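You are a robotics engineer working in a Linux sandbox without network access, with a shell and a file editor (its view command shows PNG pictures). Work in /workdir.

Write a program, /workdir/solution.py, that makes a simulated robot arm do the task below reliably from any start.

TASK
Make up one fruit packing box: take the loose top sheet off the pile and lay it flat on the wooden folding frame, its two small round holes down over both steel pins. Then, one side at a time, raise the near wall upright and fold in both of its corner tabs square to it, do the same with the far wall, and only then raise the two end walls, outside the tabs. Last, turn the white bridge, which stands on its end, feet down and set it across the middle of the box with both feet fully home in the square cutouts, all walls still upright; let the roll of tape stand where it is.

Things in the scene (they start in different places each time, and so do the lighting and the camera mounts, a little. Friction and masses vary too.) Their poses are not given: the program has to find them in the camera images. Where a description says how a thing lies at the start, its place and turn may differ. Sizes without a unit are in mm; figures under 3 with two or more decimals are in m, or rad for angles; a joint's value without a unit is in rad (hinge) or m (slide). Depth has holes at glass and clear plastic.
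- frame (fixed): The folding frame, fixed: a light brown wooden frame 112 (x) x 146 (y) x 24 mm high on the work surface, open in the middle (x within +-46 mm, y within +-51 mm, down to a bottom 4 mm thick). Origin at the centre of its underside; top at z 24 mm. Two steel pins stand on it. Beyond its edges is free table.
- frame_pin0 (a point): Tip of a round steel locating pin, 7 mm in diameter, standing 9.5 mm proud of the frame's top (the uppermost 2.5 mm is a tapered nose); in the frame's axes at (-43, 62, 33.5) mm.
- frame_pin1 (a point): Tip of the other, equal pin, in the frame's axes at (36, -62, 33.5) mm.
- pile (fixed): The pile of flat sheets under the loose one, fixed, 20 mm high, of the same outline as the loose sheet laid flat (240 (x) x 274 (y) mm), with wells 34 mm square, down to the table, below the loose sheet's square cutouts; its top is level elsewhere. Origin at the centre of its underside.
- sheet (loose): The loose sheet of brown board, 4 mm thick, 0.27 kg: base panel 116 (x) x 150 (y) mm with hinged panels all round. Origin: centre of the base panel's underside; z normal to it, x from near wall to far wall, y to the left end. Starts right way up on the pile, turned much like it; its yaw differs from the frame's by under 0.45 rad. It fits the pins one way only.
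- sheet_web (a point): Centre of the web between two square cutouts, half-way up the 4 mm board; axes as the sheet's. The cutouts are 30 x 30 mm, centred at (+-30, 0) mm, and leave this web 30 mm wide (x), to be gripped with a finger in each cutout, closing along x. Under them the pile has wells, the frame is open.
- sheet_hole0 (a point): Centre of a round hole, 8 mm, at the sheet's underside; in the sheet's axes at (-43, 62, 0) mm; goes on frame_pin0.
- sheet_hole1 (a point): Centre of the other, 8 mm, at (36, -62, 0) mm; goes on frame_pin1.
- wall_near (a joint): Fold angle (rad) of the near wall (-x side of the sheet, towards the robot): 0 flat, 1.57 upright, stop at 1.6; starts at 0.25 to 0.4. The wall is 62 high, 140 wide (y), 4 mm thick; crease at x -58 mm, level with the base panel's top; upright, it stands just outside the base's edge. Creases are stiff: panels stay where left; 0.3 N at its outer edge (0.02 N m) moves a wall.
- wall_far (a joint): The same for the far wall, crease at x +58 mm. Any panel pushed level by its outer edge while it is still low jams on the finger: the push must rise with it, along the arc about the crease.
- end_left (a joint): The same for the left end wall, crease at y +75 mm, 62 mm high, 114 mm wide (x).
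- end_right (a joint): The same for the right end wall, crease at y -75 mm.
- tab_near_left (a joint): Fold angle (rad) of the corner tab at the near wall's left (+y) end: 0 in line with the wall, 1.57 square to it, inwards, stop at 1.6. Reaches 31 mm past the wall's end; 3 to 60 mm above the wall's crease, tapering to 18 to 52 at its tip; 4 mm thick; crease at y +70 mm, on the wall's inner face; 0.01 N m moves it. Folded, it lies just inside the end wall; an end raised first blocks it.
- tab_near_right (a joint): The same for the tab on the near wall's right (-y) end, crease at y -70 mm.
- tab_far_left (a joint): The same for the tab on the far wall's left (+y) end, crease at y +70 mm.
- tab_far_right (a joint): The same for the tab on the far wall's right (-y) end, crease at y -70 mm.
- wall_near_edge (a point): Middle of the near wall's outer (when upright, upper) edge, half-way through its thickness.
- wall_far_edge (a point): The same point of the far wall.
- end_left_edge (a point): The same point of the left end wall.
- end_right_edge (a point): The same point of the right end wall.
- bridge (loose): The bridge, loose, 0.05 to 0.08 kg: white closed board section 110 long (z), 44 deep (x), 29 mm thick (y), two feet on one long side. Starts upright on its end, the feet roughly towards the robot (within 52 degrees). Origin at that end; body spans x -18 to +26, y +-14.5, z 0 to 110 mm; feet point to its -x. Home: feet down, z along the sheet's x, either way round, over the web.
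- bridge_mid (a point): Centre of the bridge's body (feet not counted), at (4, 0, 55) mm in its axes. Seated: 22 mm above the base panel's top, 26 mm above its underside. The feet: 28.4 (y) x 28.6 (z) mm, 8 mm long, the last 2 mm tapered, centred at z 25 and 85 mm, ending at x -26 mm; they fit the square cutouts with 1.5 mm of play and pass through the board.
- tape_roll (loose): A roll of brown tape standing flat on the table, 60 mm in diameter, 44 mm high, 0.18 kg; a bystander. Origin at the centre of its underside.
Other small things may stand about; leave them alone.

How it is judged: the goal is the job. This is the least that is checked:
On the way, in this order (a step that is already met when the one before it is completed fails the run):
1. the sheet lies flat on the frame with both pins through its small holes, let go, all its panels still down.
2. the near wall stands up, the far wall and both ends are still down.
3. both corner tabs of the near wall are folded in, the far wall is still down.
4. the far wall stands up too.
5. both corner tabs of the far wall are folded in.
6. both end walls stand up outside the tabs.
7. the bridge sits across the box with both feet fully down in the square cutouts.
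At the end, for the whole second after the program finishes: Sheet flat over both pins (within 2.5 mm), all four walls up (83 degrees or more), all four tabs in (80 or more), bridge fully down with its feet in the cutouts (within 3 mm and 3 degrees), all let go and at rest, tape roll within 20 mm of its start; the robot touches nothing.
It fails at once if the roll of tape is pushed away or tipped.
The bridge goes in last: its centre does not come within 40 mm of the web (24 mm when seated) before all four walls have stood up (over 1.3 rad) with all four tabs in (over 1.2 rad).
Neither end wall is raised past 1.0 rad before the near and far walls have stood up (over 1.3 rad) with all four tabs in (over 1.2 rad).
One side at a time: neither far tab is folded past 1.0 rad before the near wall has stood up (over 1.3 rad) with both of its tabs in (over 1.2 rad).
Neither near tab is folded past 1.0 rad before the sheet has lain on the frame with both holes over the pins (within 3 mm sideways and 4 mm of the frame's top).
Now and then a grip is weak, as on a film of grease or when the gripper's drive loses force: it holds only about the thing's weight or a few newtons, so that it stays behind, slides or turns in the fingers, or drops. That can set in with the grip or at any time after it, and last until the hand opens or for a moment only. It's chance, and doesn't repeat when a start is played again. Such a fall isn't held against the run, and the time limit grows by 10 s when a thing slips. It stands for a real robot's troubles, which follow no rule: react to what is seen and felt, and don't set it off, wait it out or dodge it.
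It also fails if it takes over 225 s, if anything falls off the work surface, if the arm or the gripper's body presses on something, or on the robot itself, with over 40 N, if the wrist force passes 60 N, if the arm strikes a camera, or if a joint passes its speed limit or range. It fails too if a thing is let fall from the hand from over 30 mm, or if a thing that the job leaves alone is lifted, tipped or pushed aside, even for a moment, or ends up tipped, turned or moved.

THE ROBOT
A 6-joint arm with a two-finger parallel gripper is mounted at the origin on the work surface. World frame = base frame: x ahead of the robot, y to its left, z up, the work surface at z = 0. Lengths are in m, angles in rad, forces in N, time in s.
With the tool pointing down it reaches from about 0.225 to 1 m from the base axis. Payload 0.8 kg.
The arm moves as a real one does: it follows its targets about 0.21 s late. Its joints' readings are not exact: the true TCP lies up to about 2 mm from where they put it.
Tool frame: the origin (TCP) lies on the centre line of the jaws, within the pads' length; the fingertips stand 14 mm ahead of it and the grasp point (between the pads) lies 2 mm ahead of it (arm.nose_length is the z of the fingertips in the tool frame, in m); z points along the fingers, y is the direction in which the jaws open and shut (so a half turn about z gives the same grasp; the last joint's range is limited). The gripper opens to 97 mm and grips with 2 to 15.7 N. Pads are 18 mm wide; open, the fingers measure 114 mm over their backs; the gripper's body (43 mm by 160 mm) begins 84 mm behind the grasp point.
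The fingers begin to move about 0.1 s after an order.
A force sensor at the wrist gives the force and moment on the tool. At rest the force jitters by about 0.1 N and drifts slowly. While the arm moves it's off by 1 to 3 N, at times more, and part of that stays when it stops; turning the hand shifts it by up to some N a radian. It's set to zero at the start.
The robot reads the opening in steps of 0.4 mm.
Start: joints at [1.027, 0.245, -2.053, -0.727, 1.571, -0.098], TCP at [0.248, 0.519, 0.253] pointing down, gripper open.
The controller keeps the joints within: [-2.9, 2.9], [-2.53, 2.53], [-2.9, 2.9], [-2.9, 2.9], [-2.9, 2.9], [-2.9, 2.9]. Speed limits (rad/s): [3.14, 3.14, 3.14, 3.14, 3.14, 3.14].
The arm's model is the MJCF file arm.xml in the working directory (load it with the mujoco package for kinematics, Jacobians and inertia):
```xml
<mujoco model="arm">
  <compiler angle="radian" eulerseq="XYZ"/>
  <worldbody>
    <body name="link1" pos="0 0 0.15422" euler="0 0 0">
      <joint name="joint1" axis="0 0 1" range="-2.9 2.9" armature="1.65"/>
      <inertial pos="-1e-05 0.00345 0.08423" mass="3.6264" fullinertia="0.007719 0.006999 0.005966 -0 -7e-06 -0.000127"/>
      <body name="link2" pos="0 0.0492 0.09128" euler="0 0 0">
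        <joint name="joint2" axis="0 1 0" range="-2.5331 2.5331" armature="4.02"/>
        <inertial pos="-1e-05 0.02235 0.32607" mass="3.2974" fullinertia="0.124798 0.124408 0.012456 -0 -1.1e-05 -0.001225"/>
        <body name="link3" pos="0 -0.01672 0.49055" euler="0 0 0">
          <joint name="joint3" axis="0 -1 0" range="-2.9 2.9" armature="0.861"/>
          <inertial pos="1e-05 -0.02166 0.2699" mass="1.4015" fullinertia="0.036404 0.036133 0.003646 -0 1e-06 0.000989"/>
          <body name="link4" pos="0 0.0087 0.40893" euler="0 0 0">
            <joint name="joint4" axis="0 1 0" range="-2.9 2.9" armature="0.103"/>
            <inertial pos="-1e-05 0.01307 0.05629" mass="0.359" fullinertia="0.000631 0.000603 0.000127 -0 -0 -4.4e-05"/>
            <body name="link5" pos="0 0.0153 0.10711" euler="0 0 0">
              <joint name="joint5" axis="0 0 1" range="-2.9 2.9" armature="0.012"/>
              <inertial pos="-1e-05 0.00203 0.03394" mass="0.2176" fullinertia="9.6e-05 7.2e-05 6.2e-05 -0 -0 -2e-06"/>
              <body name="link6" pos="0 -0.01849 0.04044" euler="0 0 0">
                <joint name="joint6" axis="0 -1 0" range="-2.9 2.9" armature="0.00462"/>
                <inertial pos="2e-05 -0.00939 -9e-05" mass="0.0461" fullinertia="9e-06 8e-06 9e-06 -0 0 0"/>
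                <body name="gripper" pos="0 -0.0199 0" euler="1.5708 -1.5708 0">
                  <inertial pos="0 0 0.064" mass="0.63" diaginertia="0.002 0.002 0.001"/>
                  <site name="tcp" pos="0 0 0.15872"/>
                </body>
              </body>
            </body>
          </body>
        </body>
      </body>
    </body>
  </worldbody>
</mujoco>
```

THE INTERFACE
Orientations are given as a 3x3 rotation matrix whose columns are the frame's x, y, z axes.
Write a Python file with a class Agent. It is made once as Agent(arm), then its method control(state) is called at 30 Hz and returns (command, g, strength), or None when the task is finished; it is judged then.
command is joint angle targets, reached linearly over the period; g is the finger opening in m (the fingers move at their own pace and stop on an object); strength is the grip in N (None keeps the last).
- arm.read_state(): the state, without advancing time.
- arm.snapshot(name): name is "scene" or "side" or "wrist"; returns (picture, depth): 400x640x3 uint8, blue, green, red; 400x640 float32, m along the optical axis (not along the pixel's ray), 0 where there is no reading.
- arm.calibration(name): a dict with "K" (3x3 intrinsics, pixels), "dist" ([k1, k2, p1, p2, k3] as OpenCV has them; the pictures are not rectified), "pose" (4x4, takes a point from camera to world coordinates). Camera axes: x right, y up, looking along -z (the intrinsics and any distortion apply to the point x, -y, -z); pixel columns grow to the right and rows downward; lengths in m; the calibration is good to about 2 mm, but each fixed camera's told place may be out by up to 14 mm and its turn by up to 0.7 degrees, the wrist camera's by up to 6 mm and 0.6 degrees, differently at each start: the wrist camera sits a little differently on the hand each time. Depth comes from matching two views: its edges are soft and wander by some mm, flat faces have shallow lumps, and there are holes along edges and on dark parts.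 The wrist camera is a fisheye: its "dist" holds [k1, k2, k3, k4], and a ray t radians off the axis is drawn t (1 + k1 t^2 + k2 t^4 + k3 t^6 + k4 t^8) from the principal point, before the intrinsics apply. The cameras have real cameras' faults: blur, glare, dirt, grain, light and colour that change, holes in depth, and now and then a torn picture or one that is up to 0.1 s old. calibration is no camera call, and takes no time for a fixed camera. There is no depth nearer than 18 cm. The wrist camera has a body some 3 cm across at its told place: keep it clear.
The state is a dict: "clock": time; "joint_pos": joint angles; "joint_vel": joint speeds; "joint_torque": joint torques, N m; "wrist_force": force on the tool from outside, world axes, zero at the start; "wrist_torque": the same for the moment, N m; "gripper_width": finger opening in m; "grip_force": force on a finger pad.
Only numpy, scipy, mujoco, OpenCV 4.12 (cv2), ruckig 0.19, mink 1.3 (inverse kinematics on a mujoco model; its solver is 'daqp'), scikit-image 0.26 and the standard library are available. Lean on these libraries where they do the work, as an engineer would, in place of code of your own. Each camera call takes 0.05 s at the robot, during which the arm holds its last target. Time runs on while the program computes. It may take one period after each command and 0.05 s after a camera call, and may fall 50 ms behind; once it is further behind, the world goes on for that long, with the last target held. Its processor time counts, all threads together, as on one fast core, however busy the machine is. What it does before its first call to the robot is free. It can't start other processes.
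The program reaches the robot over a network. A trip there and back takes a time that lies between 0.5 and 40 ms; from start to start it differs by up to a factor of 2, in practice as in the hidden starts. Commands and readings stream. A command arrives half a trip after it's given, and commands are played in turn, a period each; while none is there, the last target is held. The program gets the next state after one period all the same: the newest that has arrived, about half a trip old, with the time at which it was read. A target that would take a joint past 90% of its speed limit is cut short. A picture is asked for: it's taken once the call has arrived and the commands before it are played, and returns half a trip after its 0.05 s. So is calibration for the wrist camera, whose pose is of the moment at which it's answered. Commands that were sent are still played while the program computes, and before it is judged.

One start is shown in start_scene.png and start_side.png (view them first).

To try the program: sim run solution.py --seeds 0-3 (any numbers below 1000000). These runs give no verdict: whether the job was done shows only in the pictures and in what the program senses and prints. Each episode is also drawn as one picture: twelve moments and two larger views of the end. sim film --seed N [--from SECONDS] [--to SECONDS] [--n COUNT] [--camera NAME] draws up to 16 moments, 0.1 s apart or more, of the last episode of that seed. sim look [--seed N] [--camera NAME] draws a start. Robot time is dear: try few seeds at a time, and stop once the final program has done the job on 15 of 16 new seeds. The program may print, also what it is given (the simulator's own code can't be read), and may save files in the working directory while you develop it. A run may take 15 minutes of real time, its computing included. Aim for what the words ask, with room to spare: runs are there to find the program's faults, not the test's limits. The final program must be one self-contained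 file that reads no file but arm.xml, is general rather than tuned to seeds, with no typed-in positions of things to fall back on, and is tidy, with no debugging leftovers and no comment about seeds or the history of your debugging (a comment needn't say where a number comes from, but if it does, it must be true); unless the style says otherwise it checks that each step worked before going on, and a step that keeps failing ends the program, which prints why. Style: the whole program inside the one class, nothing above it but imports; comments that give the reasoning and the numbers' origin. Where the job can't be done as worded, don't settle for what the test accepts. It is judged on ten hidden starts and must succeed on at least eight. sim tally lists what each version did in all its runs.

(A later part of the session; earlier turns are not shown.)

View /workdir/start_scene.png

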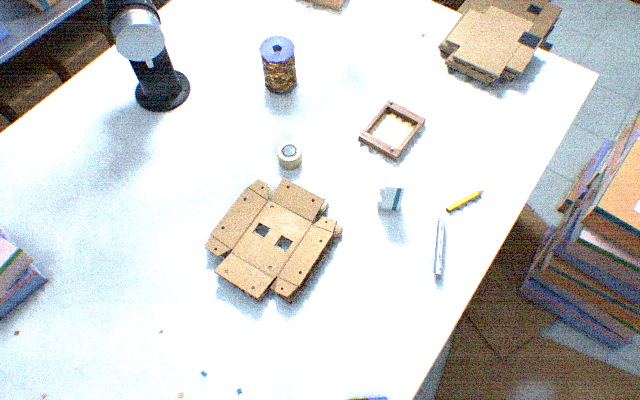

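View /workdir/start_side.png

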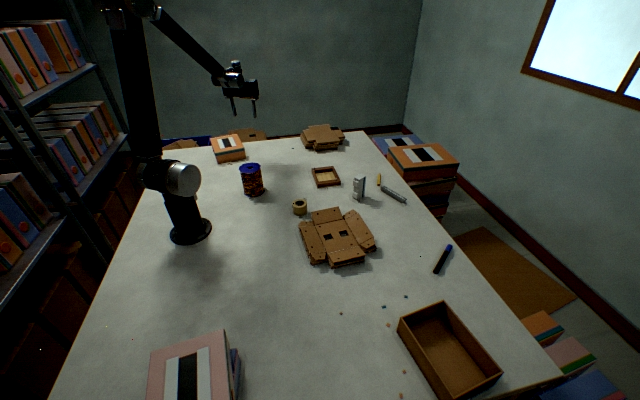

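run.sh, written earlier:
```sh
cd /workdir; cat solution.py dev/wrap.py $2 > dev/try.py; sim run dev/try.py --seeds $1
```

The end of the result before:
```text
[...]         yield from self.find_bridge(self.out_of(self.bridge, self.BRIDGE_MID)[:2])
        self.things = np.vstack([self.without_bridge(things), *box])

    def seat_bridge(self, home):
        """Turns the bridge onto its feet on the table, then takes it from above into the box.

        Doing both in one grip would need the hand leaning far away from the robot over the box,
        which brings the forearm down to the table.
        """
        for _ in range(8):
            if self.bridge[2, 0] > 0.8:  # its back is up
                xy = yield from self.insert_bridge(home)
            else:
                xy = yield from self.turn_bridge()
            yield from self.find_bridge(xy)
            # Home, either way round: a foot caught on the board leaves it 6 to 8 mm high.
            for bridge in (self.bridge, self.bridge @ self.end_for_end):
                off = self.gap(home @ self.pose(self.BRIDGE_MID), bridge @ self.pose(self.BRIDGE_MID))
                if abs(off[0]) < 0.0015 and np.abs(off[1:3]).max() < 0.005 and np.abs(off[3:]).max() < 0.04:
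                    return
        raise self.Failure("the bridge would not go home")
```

```bash
cd /workdir && wc -l solution.py && cat solution.py | sed -n 1,520p
```

```bash
cd /workdir && sed -n 520,900p solution.py
```

```bash
cd /workdir && sed -n 900,1400p solution.py; cat dev/run.sh; cat dev/wrap.py; sim tally
```

```text
1128 solution.py
import itertools

import cv2
import mink
import mujoco
import numpy as np
import ruckig
from scipy import ndimage, optimize
from scipy.spatial import cKDTree
from scipy.spatial.transform import Rotation


class Agent:
    """Makes up one fruit packing box.

    The job is one generator that yields once per control period. Every step is
    "look, act, look again", and is repeated from what is then seen if it did not work, so a
    slipped or dropped thing is only another place to start from.

    Only depth is used, as the colour pictures can be nearly black. The scene camera gives rough
    places. Exact ones come from fitting the things' given shapes to the wrist camera's depth.
    Poses are 4x4 matrices in the world as the joint readings put it, so the part of the readings'
    error that is common to looking and acting drops out. Lengths are in m, angles in rad.
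    """

    DT = 1 / 30
    OPEN = 0.097
    STRENGTH = 15.7  # the most the gripper has; both things are stiff
    PAD, BACK = 0.009, 0.0085  # half sizes of the shut fingers: pads 18 mm wide, (114 - 97) / 2 thick
    HOVER = 0.14  # TCP height with the fingertips above the walls (90 mm) and the bridge (110 mm)
    CARRY = 0.095  # sheet's height in transit: the fingertips would clear it if it fell on the tape
    NEAR, FAR, LEFT, RIGHT = range(4)
    NAMES = ("near wall", "far wall", "left end wall", "right end wall")
    BRIDGE_MID = np.array([0.004, 0, 0.055])
    BRIDGE_CORNERS = np.array(list(itertools.product((-0.026, 0.026), (-0.0145, 0.0145), (0, 0.11))))

    class Failure(Exception):
        """A step that cannot be done, or that has failed too often."""

    def __init__(self, arm):
        self.arm = arm
        cv2.setNumThreads(1)
        self.config = mink.Configuration(mujoco.MjModel.from_xml_path("arm.xml"))
        self.ik_task = mink.FrameTask("tcp", "site", position_cost=1.0, orientation_cost=0.3)
        self.opening = self.OPEN
        self.recent = []  # the last few states
        self.steps = self.state = self.q = None  # the job, the newest state, the joint targets
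        self.K = self.dist = self.grid = self.mount = None  # wrist camera: lens, pixel rays, pose on the hand
        self.frame = self.seat = self.bridge = None  # poses; the seat is the sheet's place on the frame
        self.things = self.scene_shift = None  # points of bystanders; the scene camera's error
        self.box_view = None  # the last view of the box from above

        # Crease frames in the sheet's axes: x outward, y along the crease, z up.
        self.creases = [self.pose(yaw=yaw) @ self.pose((out, 0, 0.004)) for yaw, out in
                        ((np.pi, 0.058), (0, 0.058), (np.pi / 2, 0.075), (-np.pi / 2, 0.075))]
        self.walls = np.full(4, 0.32)  # fold angles as last seen; they start at 0.25 to 0.4
        self.tabs = {}  # the same for the tabs, by (wall, end of the wall)

        # The given shapes as boxes: (part, low corner, high corner) in mm.
        self.frame_solid = self.solid(
            [(0, (-56, 51, 0), (56, 73, 24)), (0, (-56, -73, 0), (56, -51, 24)),
             (0, (-56, -51, 0), (-46, 51, 24)), (0, (46, -51, 0), (56, 51, 24)),
             (0, (-44, -49, 3), (44, 49, 4))], 0.008)
        self.sheet_solid = self.solid(
            [(0, (-58, 15, 0), (58, 75, 4)), (0, (-58, -75, 0), (58, -15, 4)),
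             (0, (-58, -15, 0), (-45, 15, 4)), (0, (45, -15, 0), (58, 15, 4)),
             (0, (-15, -15, 0), (15, 15, 4))]
            + [(1 + wall, (0, -w, -4), (62, w, 0)) for wall, w in enumerate((70, 70, 57, 57))], 0.008)
        self.bridge_solid = self.solid(
            [(0, (-18, -14.5, 0), (26, 14.5, 110))]
            + [(0, (-26, -14.2, z - 14.3), (-18, 14.2, z + 14.3)) for z in (25, 85)], 0.004)
        # The bridge is the same when turned end for end about its x axis.
        self.end_for_end = self.pose((0, 0, 0.11), roll=np.pi)

    def control(self, state):
        self.state = state
        self.recent = [*self.recent[-3:], state]
        if self.steps is None:
            self.q = np.array(state["joint_pos"])
            self.steps = self.job()
        try:
            next(self.steps)
        except StopIteration:
            print("The box is made up.")
            return None
        except self.Failure as why:
            print("Stopped:", why)
            return None
        return self.q, self.opening, self.STRENGTH

    def job(self):
        frame, sheet, bridge = self.survey()
        yield from self.calibrate(frame)
        # The frame is now known exactly, which shows how far out the scene camera is.
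        self.scene_shift = np.r_[self.frame[:2, 3] - frame[:2], 0]
        pile = sheet[:2] + self.scene_shift[:2]
        yield from self.find_bridge(bridge[:2] + self.scene_shift[:2])
        self.things = self.without_bridge(self.things + self.scene_shift)
        yield from self.lay_sheet(pile, sheet[2])
        for wall in (self.NEAR, self.FAR):
            yield from self.raise_walls([wall])
            yield from self.fold_tabs(wall)
        yield from self.raise_walls(range(4))
        home = self.bridge_home()
        yield from self.map_table(pile)
        yield from self.seat_bridge(home)
        yield from self.inspect()
        yield from self.raise_walls(range(4))  # does nothing unless the bridge has knocked one

    # ---------------------------------------------------------------- poses

    @staticmethod
    def pose(p=(0, 0, 0), yaw=0.0, pitch=0.0, roll=0.0):
        T = np.eye(4)
        T[:3, :3], T[:3, 3] = Rotation.from_euler("ZYX", (yaw, pitch, roll)).as_matrix(), p
        return T

    def down(self, p=(0, 0, 0), yaw=0.0, lean=0.0):
        """Hand pointing down, its camera side towards yaw; lean tips the fingers away from that side."""
        return self.pose(p, yaw, lean, np.pi)

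    @staticmethod
    def axes(p, y, z):
        """Pose at p with the given y and z axes."""
        T = np.eye(4)
        T[:3] = np.c_[np.cross(y, z), y, z, p]
        return T

    @staticmethod
    def nudge(x):
        """Pose from a shift x[:3] and a rotation vector x[3:6]."""
        T = np.eye(4)
        T[:3, :3], T[:3, 3] = cv2.Rodrigues(np.array(x[3:6], float))[0], x[:3]
        return T

    @staticmethod
    def gap(A, B):
        """The x for which A @ nudge(x) is B."""
        D = np.linalg.inv(A) @ B
        return np.r_[D[:3, 3], Rotation.from_matrix(D[:3, :3]).as_rotvec()]

    @staticmethod
    def into(T, points):
        return (points - T[:3, 3]) @ T[:3, :3]

    @staticmethod
    def out_of(T, points):
        return points @ T[:3, :3].T + T[:3, 3]

    @staticmethod
    def heading(T):
        return np.arctan2(T[1, 0], T[0, 0])

    @staticmethod
    def wrap(angle):
        return (angle + np.pi) % (2 * np.pi) - np.pi

    @staticmethod
    def raised(T, height):
        T = T.copy()
        T[2, 3] += height
        return T

    def at_height(self, T, z):
        return self.raised(T, z - T[2, 3])

    # ---------------------------------------------------------------- moving

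    def fk(self, q):
        self.config.update(q)
        return self.config.get_transform_frame_to_world("tcp", "site").as_matrix()

    def hand(self):
        return self.fk(self.state["joint_pos"])

    def ik(self, T, q):
        self.config.update(q)
        self.ik_task.set_target(mink.SE3.from_matrix(T))
        for _ in range(25):
            step = mink.solve_ik(self.config, [self.ik_task], 1.0, "daqp", damping=1e-6)
            size = np.abs(step).max()
            self.config.integrate_inplace(step * 0.3 / max(size, 0.3), 1.0)
            if size < 1e-3:
                break
        return self.config.q.copy()

    def solve(self, T):
        """Joints for T in the posture of the start (elbow up), or None if it is out of reach."""
        azimuth = np.arctan2(T[1, 3], T[0, 3])
        twist = np.clip(self.wrap(azimuth - self.heading(T)), -2.8, 2.8)
        q = self.ik(T, np.array([azimuth, 0.25, -2.05, -0.73, 1.57, twist]))
        reached = np.abs(self.gap(T, self.fk(q))).max() < 1e-3
        return q if reached and np.abs(q).max() < 2.85 else None

    def profile(self, start, goal, speed, accel):
        """Jerk-limited straight move from rest to rest, sampled once per period."""
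        ask = ruckig.InputParameter(len(start))
        ask.current_position, ask.target_position = list(start), list(goal)
        ask.max_velocity, ask.max_acceleration = list(speed), list(accel)
        ask.max_jerk = [10 * a for a in accel]
        ask.synchronization = ruckig.Synchronization.Phase
        plan = ruckig.Trajectory(len(start))
        ruckig.Ruckig(len(start)).calculate(ask, plan)
        return [np.array(plan.at_time(min(t, plan.duration))[0])
                for t in np.arange(self.DT, plan.duration + self.DT, self.DT)]

    def move_joints(self, goal):
        for q in self.profile(self.q, goal, (1.2, 1.2, 1.2, 1.8, 1.8, 2.4), (2.5, 2.5, 2.5, 5, 5, 7)):
            self.q = q
            yield

    def swing(self, T):
        """Quick move in joint space, for use above everything on the table."""
        goal = self.solve(T)
        if goal is None:
            raise self.Failure(f"the hand cannot reach {T[:3, 3].round(3)}")
        yield from self.move_joints(goal)

    def glide(self, poses, speed, stop=None, accel=0.6):
        """Straight lines through the poses; False if stop() cut it short. A radian counts as 0.15 m."""
        poses = [self.fk(self.q), *poses]
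        legs = [self.gap(a, b) for a, b in zip(poses, poses[1:])]
        ends = np.cumsum([0] + [max(np.linalg.norm(g[:3]), 0.15 * np.linalg.norm(g[3:]), 1e-6) for g in legs])
        for (s,) in self.profile([0.0], ends[-1:], [speed], [accel]):
            k = np.clip(np.searchsorted(ends, s) - 1, 0, len(legs) - 1)
            self.q = self.ik(poses[k] @ self.nudge(legs[k] * (s - ends[k]) / (ends[k + 1] - ends[k])), self.q)
            yield
            if stop and stop():
                return False
        return True

    def rise(self, z):
        T = self.fk(self.q)
        if T[2, 3] < z:
            yield from self.glide([self.at_height(T, z)], 0.3, accel=1.2)

    def settle(self, within=0.0006, stop=None):
        """Let the lagging arm catch up (0.8 s at most); False if stop() came first."""
        for _ in range(24):
            yield
            if stop and stop():
                return False
            if np.abs(self.state["joint_pos"] - self.q).max() < within:
                break
        return True

    def push(self, poses, speed, limit, holding=False):
        """Glide, but give way if the wrist force changes by over limit or a held thing is lost; False if so."""
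        before = np.mean([state["wrist_force"] for state in self.recent], axis=0)

        def stop():
            return np.linalg.norm(self.state["wrist_force"] - before) > limit or (holding and self.lost())

        if (yield from self.glide(poses, speed, stop)) and (yield from self.settle(0.001, stop)):
            return True
        # The targets run 0.2 s ahead of the arm, so go back to where it was just before the touch.
        self.q = np.array(self.recent[0]["joint_pos"])
        yield from self.settle(0.002)
        return False

    def line_up(self, goal, height):
        """Come to rest exactly above goal, ready to go straight down.

        A joint that reverses by only a few mrad sticks for a second or more, which leaves the hand
        up to 2 mm out. So each joint ends with a 10 mrad run in the sense it has on the way down.
        """
        above = self.ik(self.raised(goal, height), self.q)
        onward = self.ik(self.raised(goal, height - 0.01), above) - above
        sense = np.sign(np.where(np.abs(onward) > 1e-4, onward, above - self.q))
        yield from self.move_joints(self.ik(self.raised(goal, height + 0.005), above) - 0.01 * sense)
        yield from self.settle(0.004)
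        yield from self.move_joints(above)
        yield from self.settle()

    def fingers(self, opening):
        """Open or shut, and wait until the fingers stand still."""
        self.opening = opening
        widths = []
        while len(widths) < 9 or (np.ptp(widths[-4:]) > 0.0005 and len(widths) < 60):
            widths.append(self.state["gripper_width"])
            yield

    def lost(self):
        """True once the jaws have shut past the thinnest thing that is gripped (29 mm)."""
        return self.state["gripper_width"] < 0.025

    def clearance(self, T, opening, points):
        """Distance from the hand at T to the points, not counting two strays.

        The sizes are the given ones; the body and the camera get 4 mm extra.
        """
        p = self.into(T, points)
        tips, half = self.arm.nose_length, opening / 2 + self.BACK
        fingers = p - p.clip((-self.PAD, -half, -0.082), (self.PAD, half, tips))
        body = p - p.clip((-0.0255, -0.084, -0.16), (0.0255, 0.084, -0.078))
        d = np.linalg.norm([fingers, body, p - self.mount[:3, 3]], axis=2) - [[0], [0], [0.022]]
        return np.partition(d.min(0), 2)[2]

    def obstacles(self):
        """Points of the bystanders and the bridge."""
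        return np.r_[self.things, self.out_of(self.bridge, self.bridge_solid[1][:, 1:4])]

    # ---------------------------------------------------------------- rough places, from height maps

    def depth(self, camera, shots):
        """Mean of a few depth pictures (noise and holes differ between them); NaN where none reads."""
        d = np.array([self.arm.snapshot(camera)[1] for _ in range(shots)])
        with np.errstate(invalid="ignore"):
            return d.sum(0) / (d > 0).sum(0, dtype=np.float32)

    @staticmethod
    def plane(points, bands):
        """(a, b, c) of the plane z = a x + b y + c that holds most points, by ever narrower bands."""
        A = np.c_[points[:, :2], np.ones(len(points))]
        fit = np.array([0, 0, np.median(points[:, 2])])
        for band in bands:
            near = abs(A @ fit - points[:, 2]) < band
            fit = np.linalg.lstsq(A[near], points[near, 2], rcond=None)[0]
        return fit

    def scene_points(self):
        """Scene camera's points within the arm's reach, levelled on the table, and those of things on it."""
        cal = self.arm.calibration("scene")
        d = self.depth("scene", 3)
        v, u = np.nonzero(d > 0)
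        xy = cv2.undistortPoints(np.c_[u, v][None].astype(float), cal["K"], cal["dist"])[:, 0]
        P = self.out_of(cal["pose"], np.c_[xy, np.ones(len(u))] * d[v, u, None] * (1, -1, -1))
        # A soft depth edge leaves points in mid-air; real faces slope by under 7 mm a pixel.
        real = np.hypot(*np.gradient(d))[v, u] < 0.007
        inside = (P[:, 0] > 0.1) & (P[:, 0] < 0.95) & (abs(P[:, 1]) < 0.6) & (P[:, 2] > -0.05)
        P, real = P[inside], real[inside]
        a, b, c = self.plane(P[::7], (0.015, 0.01, 0.006, 0.004))
        P[:, 2] -= a * P[:, 0] + b * P[:, 1] + c
        return P, P[real & (P[:, 2] > 0.008) & (P[:, 2] < 0.135)][::2]

    @staticmethod
    def locate(points, shape, half, yaws, cell):
        """(x, y, yaw) at which the height template shape(x, y) best matches the points."""
        low = points[:, :2].min(0) - half
        index = ((points[:, :2] - low) / cell).astype(int)
        n = int(half / cell)
        heights = np.full(index.max(0) + n + 2, -1, np.float32)
        np.maximum.at(heights, tuple(index.T), points[:, 2].astype(np.float32))
        heights = np.where(heights > -1, heights, cv2.medianBlur(heights, 3)).clip(0, None)
        X, Y = np.mgrid[-n:n + 1, -n:n + 1] * cell
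        found = []
        for yaw in yaws:
            want = shape(np.cos(yaw) * X + np.sin(yaw) * Y, np.cos(yaw) * Y - np.sin(yaw) * X).astype(np.float32)
            mask = np.isfinite(want).astype(np.float32)
            cost = cv2.matchTemplate(heights, np.nan_to_num(want), cv2.TM_SQDIFF, mask=mask) / mask.sum()
            best = np.unravel_index(cost.argmin(), cost.shape)
            found.append((cost.min(), *(low + (np.array(best) + n + 0.5) * cell), yaw))
        return np.array(min(found)[1:])

    # Height templates, each with a margin of bare table; NaN is "don't care".

    @staticmethod
    def frame_shape(x, y):
        x, y = abs(x), abs(y)
        h = np.where((x < 0.046) & (y < 0.051), 0.004, 0.024 * ((x < 0.056) & (y < 0.073)))
        return np.where((x < 0.08) & (y < 0.097), h, np.nan)

    @staticmethod
    def sheet_shape(x, y):
        """The sheet on the pile: base at 24 mm, panels sloping up at about 0.32 rad."""
        x, y = abs(x), abs(y)
        h = 0.024 + 0.33 * np.maximum(0, np.maximum(x - 0.058, (y - 0.075) * (x < 0.058)))
        h = h * (((x < 0.118) & (y < 0.1)) | ((x < 0.057) & (y < 0.135)))
        return np.where((x < 0.135) & (y < 0.15), h, np.nan)

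    @staticmethod
    def post_shape(x, y):
        """The standing bridge at any turn: tall in the middle, and bare table just outside its corners."""
        r = np.hypot(x, y)
        return np.where(r < 0.016, 0.105, np.where(abs(r - 0.041) < 0.006, 0, np.nan))

    def survey(self):
        """Rough (x, y, yaw) of the frame, the sheet and the bridge. Near walls face the robot."""
        points, self.things = self.scene_points()
        yaws = np.arange(-0.9, 0.91, 0.1)
        return (self.locate(points, self.frame_shape, 0.12, yaws, 0.005),
                self.locate(points, self.sheet_shape, 0.17, yaws, 0.005),
                self.locate(points, self.post_shape, 0.05, [0.0], 0.005))

    # ---------------------------------------------------------------- exact places, from the wrist camera

    def project(self, P):
        return cv2.fisheye.distortPoints((P[:, :2] / P[:, 2:])[None], self.K, self.dist)[0]

    def rays(self, pixels):
        xy = cv2.fisheye.undistortPoints(np.ascontiguousarray(pixels[None], float), self.K, self.dist)[0]
        return np.c_[xy, np.ones(len(xy))]

    def look(self, T):
        """Go to T and take a view: (hand pose, depth). It is taken again if the arm was not still."""
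        yield from self.swing(T)
        yield from self.settle()
        for _ in range(3):
            yield from itertools.repeat(None, 3)  # a picture may be 0.1 s old
            before = self.state["joint_pos"]
            depth = self.depth("wrist", 4)
            after = self.arm.read_state()["joint_pos"]
            if np.abs(after - before).max() < 0.0006:
                break
        return self.fk((before + after) / 2), depth

    def point_map(self, view, every=1):
        """World point of each pixel; NaN in holes and in the smeared fringe round the fingers."""
        hand, depth = view
        blind = cv2.morphologyEx(np.isnan(depth).astype(np.uint8), cv2.MORPH_OPEN, np.ones((9, 9)))
        depth = np.where(cv2.dilate(blind, np.ones((11, 11))), np.nan, depth)
        return self.out_of(hand @ self.mount, self.grid[::every, ::every] * depth[::every, ::every, None])

    def points(self, view, every=1):
        P = self.point_map(view, every)
        return P[np.isfinite(P[..., 2])]

    @staticmethod
    def solid(boxes, pitch):
        """Samples on boxes: rows of (part, point, normal) for faces, (part, point, both normals) for edges."""
        faces, edges, axis = [], [], np.eye(3)
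        for part, lo, hi in boxes:
            lo, hi = np.array(lo) / 1e3, np.array(hi) / 1e3
            size = hi - lo

            def spaced(k, step):  # stays 3 mm from the ends, where the depth is blurred
                n = int(max(0, size[k] - 0.006) / step)
                return (lo[k] + hi[k]) / 2 + (np.arange(n + 1) - n / 2) * step

            for i, j, k in ((0, 1, 2), (1, 2, 0), (2, 0, 1)):
                for si, ci in ((-1, lo[i]), (1, hi[i])):
                    if min(size[j], size[k]) > 0.007:
                        faces += [np.r_[part, ci * axis[i] + u * axis[j] + v * axis[k], si * axis[i]]
                                  for u in spaced(j, pitch) for v in spaced(k, pitch)]
                    if size[k] > 0.007:
                        edges += [np.r_[part, ci * axis[i] + cj * axis[j] + v * axis[k], si * axis[i], sj * axis[j]]
                                  for sj, cj in ((-1, lo[j]), (1, hi[j])) for v in spaced(k, 0.003)]

        def exposed(rows):  # not where two boxes meet
            mm = rows[:, 1:4] * 1e3
            within = sum((rows[:, 0] == part) & (abs(mm - mm.clip(lo, hi)) < 0.5).all(1) for part, lo, hi in boxes)
            return rows[within == 1]

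        return exposed(np.array(faces)), exposed(np.array(edges))

    @staticmethod
    def in_view(samples, to_camera):
        """Samples inside the field of view, with their parts' rotations, places and sight lines in the camera."""
        M = to_camera[samples[:, 0].astype(int)]
        P = np.einsum("nij,nj->ni", M[:, :3, :3], samples[:, 1:4]) + M[:, :3, 3]
        ok = (P[:, 2] > 0.05) & (np.hypot(P[:, 0], P[:, 1]) < 1.1 * P[:, 2])
        return samples[ok], M[ok, :3, :3], P[ok], P[ok] / np.linalg.norm(P[ok], axis=1, keepdims=True)

    @staticmethod
    def read(image, pixels):
        return ndimage.map_coordinates(image, [pixels[..., 1], pixels[..., 0]], order=1, cval=np.nan)

    # Both matchers give rows of (part, model point, normal, point seen by the camera, is an edge):
    # the seen point belongs on the plane through the model point. Faces met at under 20 degrees
    # (cosine 0.35) are left out, since blur spoils their depth.

    def match_faces(self, faces, to_camera, depth, reach):
        faces, R, P, sight = self.in_view(faces, to_camera)
        if not len(faces):
            return np.zeros((0, 11))
        normal = np.einsum("nij,nj->ni", R, faces[:, 4:7])
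        seen = P * (self.read(depth, self.project(P)) / P[:, 2])[:, None]
        ok = ((normal * sight).sum(1) < -0.35) & (abs(((seen - P) * normal).sum(1)) < reach)
        return np.c_[faces, seen, np.zeros(len(faces))][ok]

    def outline(self, edges, to_camera, held=False):
        """Edge samples with one face towards the camera and one away, and normals square to edge and sight."""
        edges, R, P, sight = self.in_view(edges, to_camera)
        a, b = (np.einsum("nij,nj->ni", R, edges[:, k:k + 3]) for k in (4, 7))
        facing_a, facing_b = (a * sight).sum(1), (b * sight).sum(1)
        ok = (np.minimum(facing_a, facing_b) < (0 if held else -0.35)) & (np.maximum(facing_a, facing_b) > 0)
        normal = a[ok] * abs(facing_b[ok, None]) + b[ok] * abs(facing_a[ok, None])
        return edges[ok], R[ok], P[ok], normal / np.linalg.norm(normal, axis=1, keepdims=True)

    def match_outline(self, edges, to_camera, image, reach, held):
        """Finds the step across the outline: in depth, or, if held, in the mask of read pixels."""
        edges, R, P, normal = self.outline(edges, to_camera, held)
        if not len(edges):
            return np.zeros((0, 11))
        pixels = self.project(P)
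        outward = self.project(P + 1e-3 * normal) - pixels
        outward /= np.linalg.norm(outward, axis=1, keepdims=True)
        half = int(reach * self.K[0, 0] / np.median(P[:, 2])) + 4
        along = np.arange(-half, half + 1)
        d = self.read(image, pixels[:, None] + along[:, None] * outward[:, None])
        if held:
            d = P[:, 2:] + 0.05 * d
        # A step is blurred over about 6 pixels. Take the steepest that starts at the edge's own depth.
        slope = np.nan_to_num(d[:, 4:-2] - d[:, 2:-4]) * (abs(d[:, :-6] - P[:, 2:]) < reach + 0.003)
        first = slope.argmax(1)
        window = np.take_along_axis(d, first[:, None] + np.arange(7), 1)
        step = window[:, -1] - window[:, 0]
        ok = (step > 0.01) & (slope.max(1) > 0.4 * step) & np.isfinite(window).all(1)
        if not ok.any():
            return np.zeros((0, 11))
        # The area under the blurred step puts it to a fraction of a pixel.
        at = along[first[ok] + 6] - np.trapezoid((window[ok] - window[ok, :1]) / step[ok, None], axis=1)
        seen = self.rays(pixels[ok] + at[:, None] * outward[ok]) * P[ok, 2:]
        return np.c_[edges[ok, :4], np.einsum("nji,nj->ni", R[ok], normal[ok]), seen, np.ones(len(at))]

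    def fit(self, solid, layout, spread, views, reaches, held=False):
        """Robust fit of a solid to views, matching anew within each of the shrinking reaches.

        layout(x) gives the parts' poses and the camera mount; spread is the likely size of each x.
        One more unknown is how much too fat outlines look. Returns x and the numbers of face and
        edge samples per view that end up within 1.5 mm.
        """
        spread = np.r_[spread, 0.0003]
        x = np.zeros(len(spread))
        hands = np.array([hand for hand, _ in views])
        for reach in reaches:
            parts, mount = layout(x)
            found = []
            for hand, image in views:
                to_camera = np.linalg.inv(hand @ mount) @ parts
```

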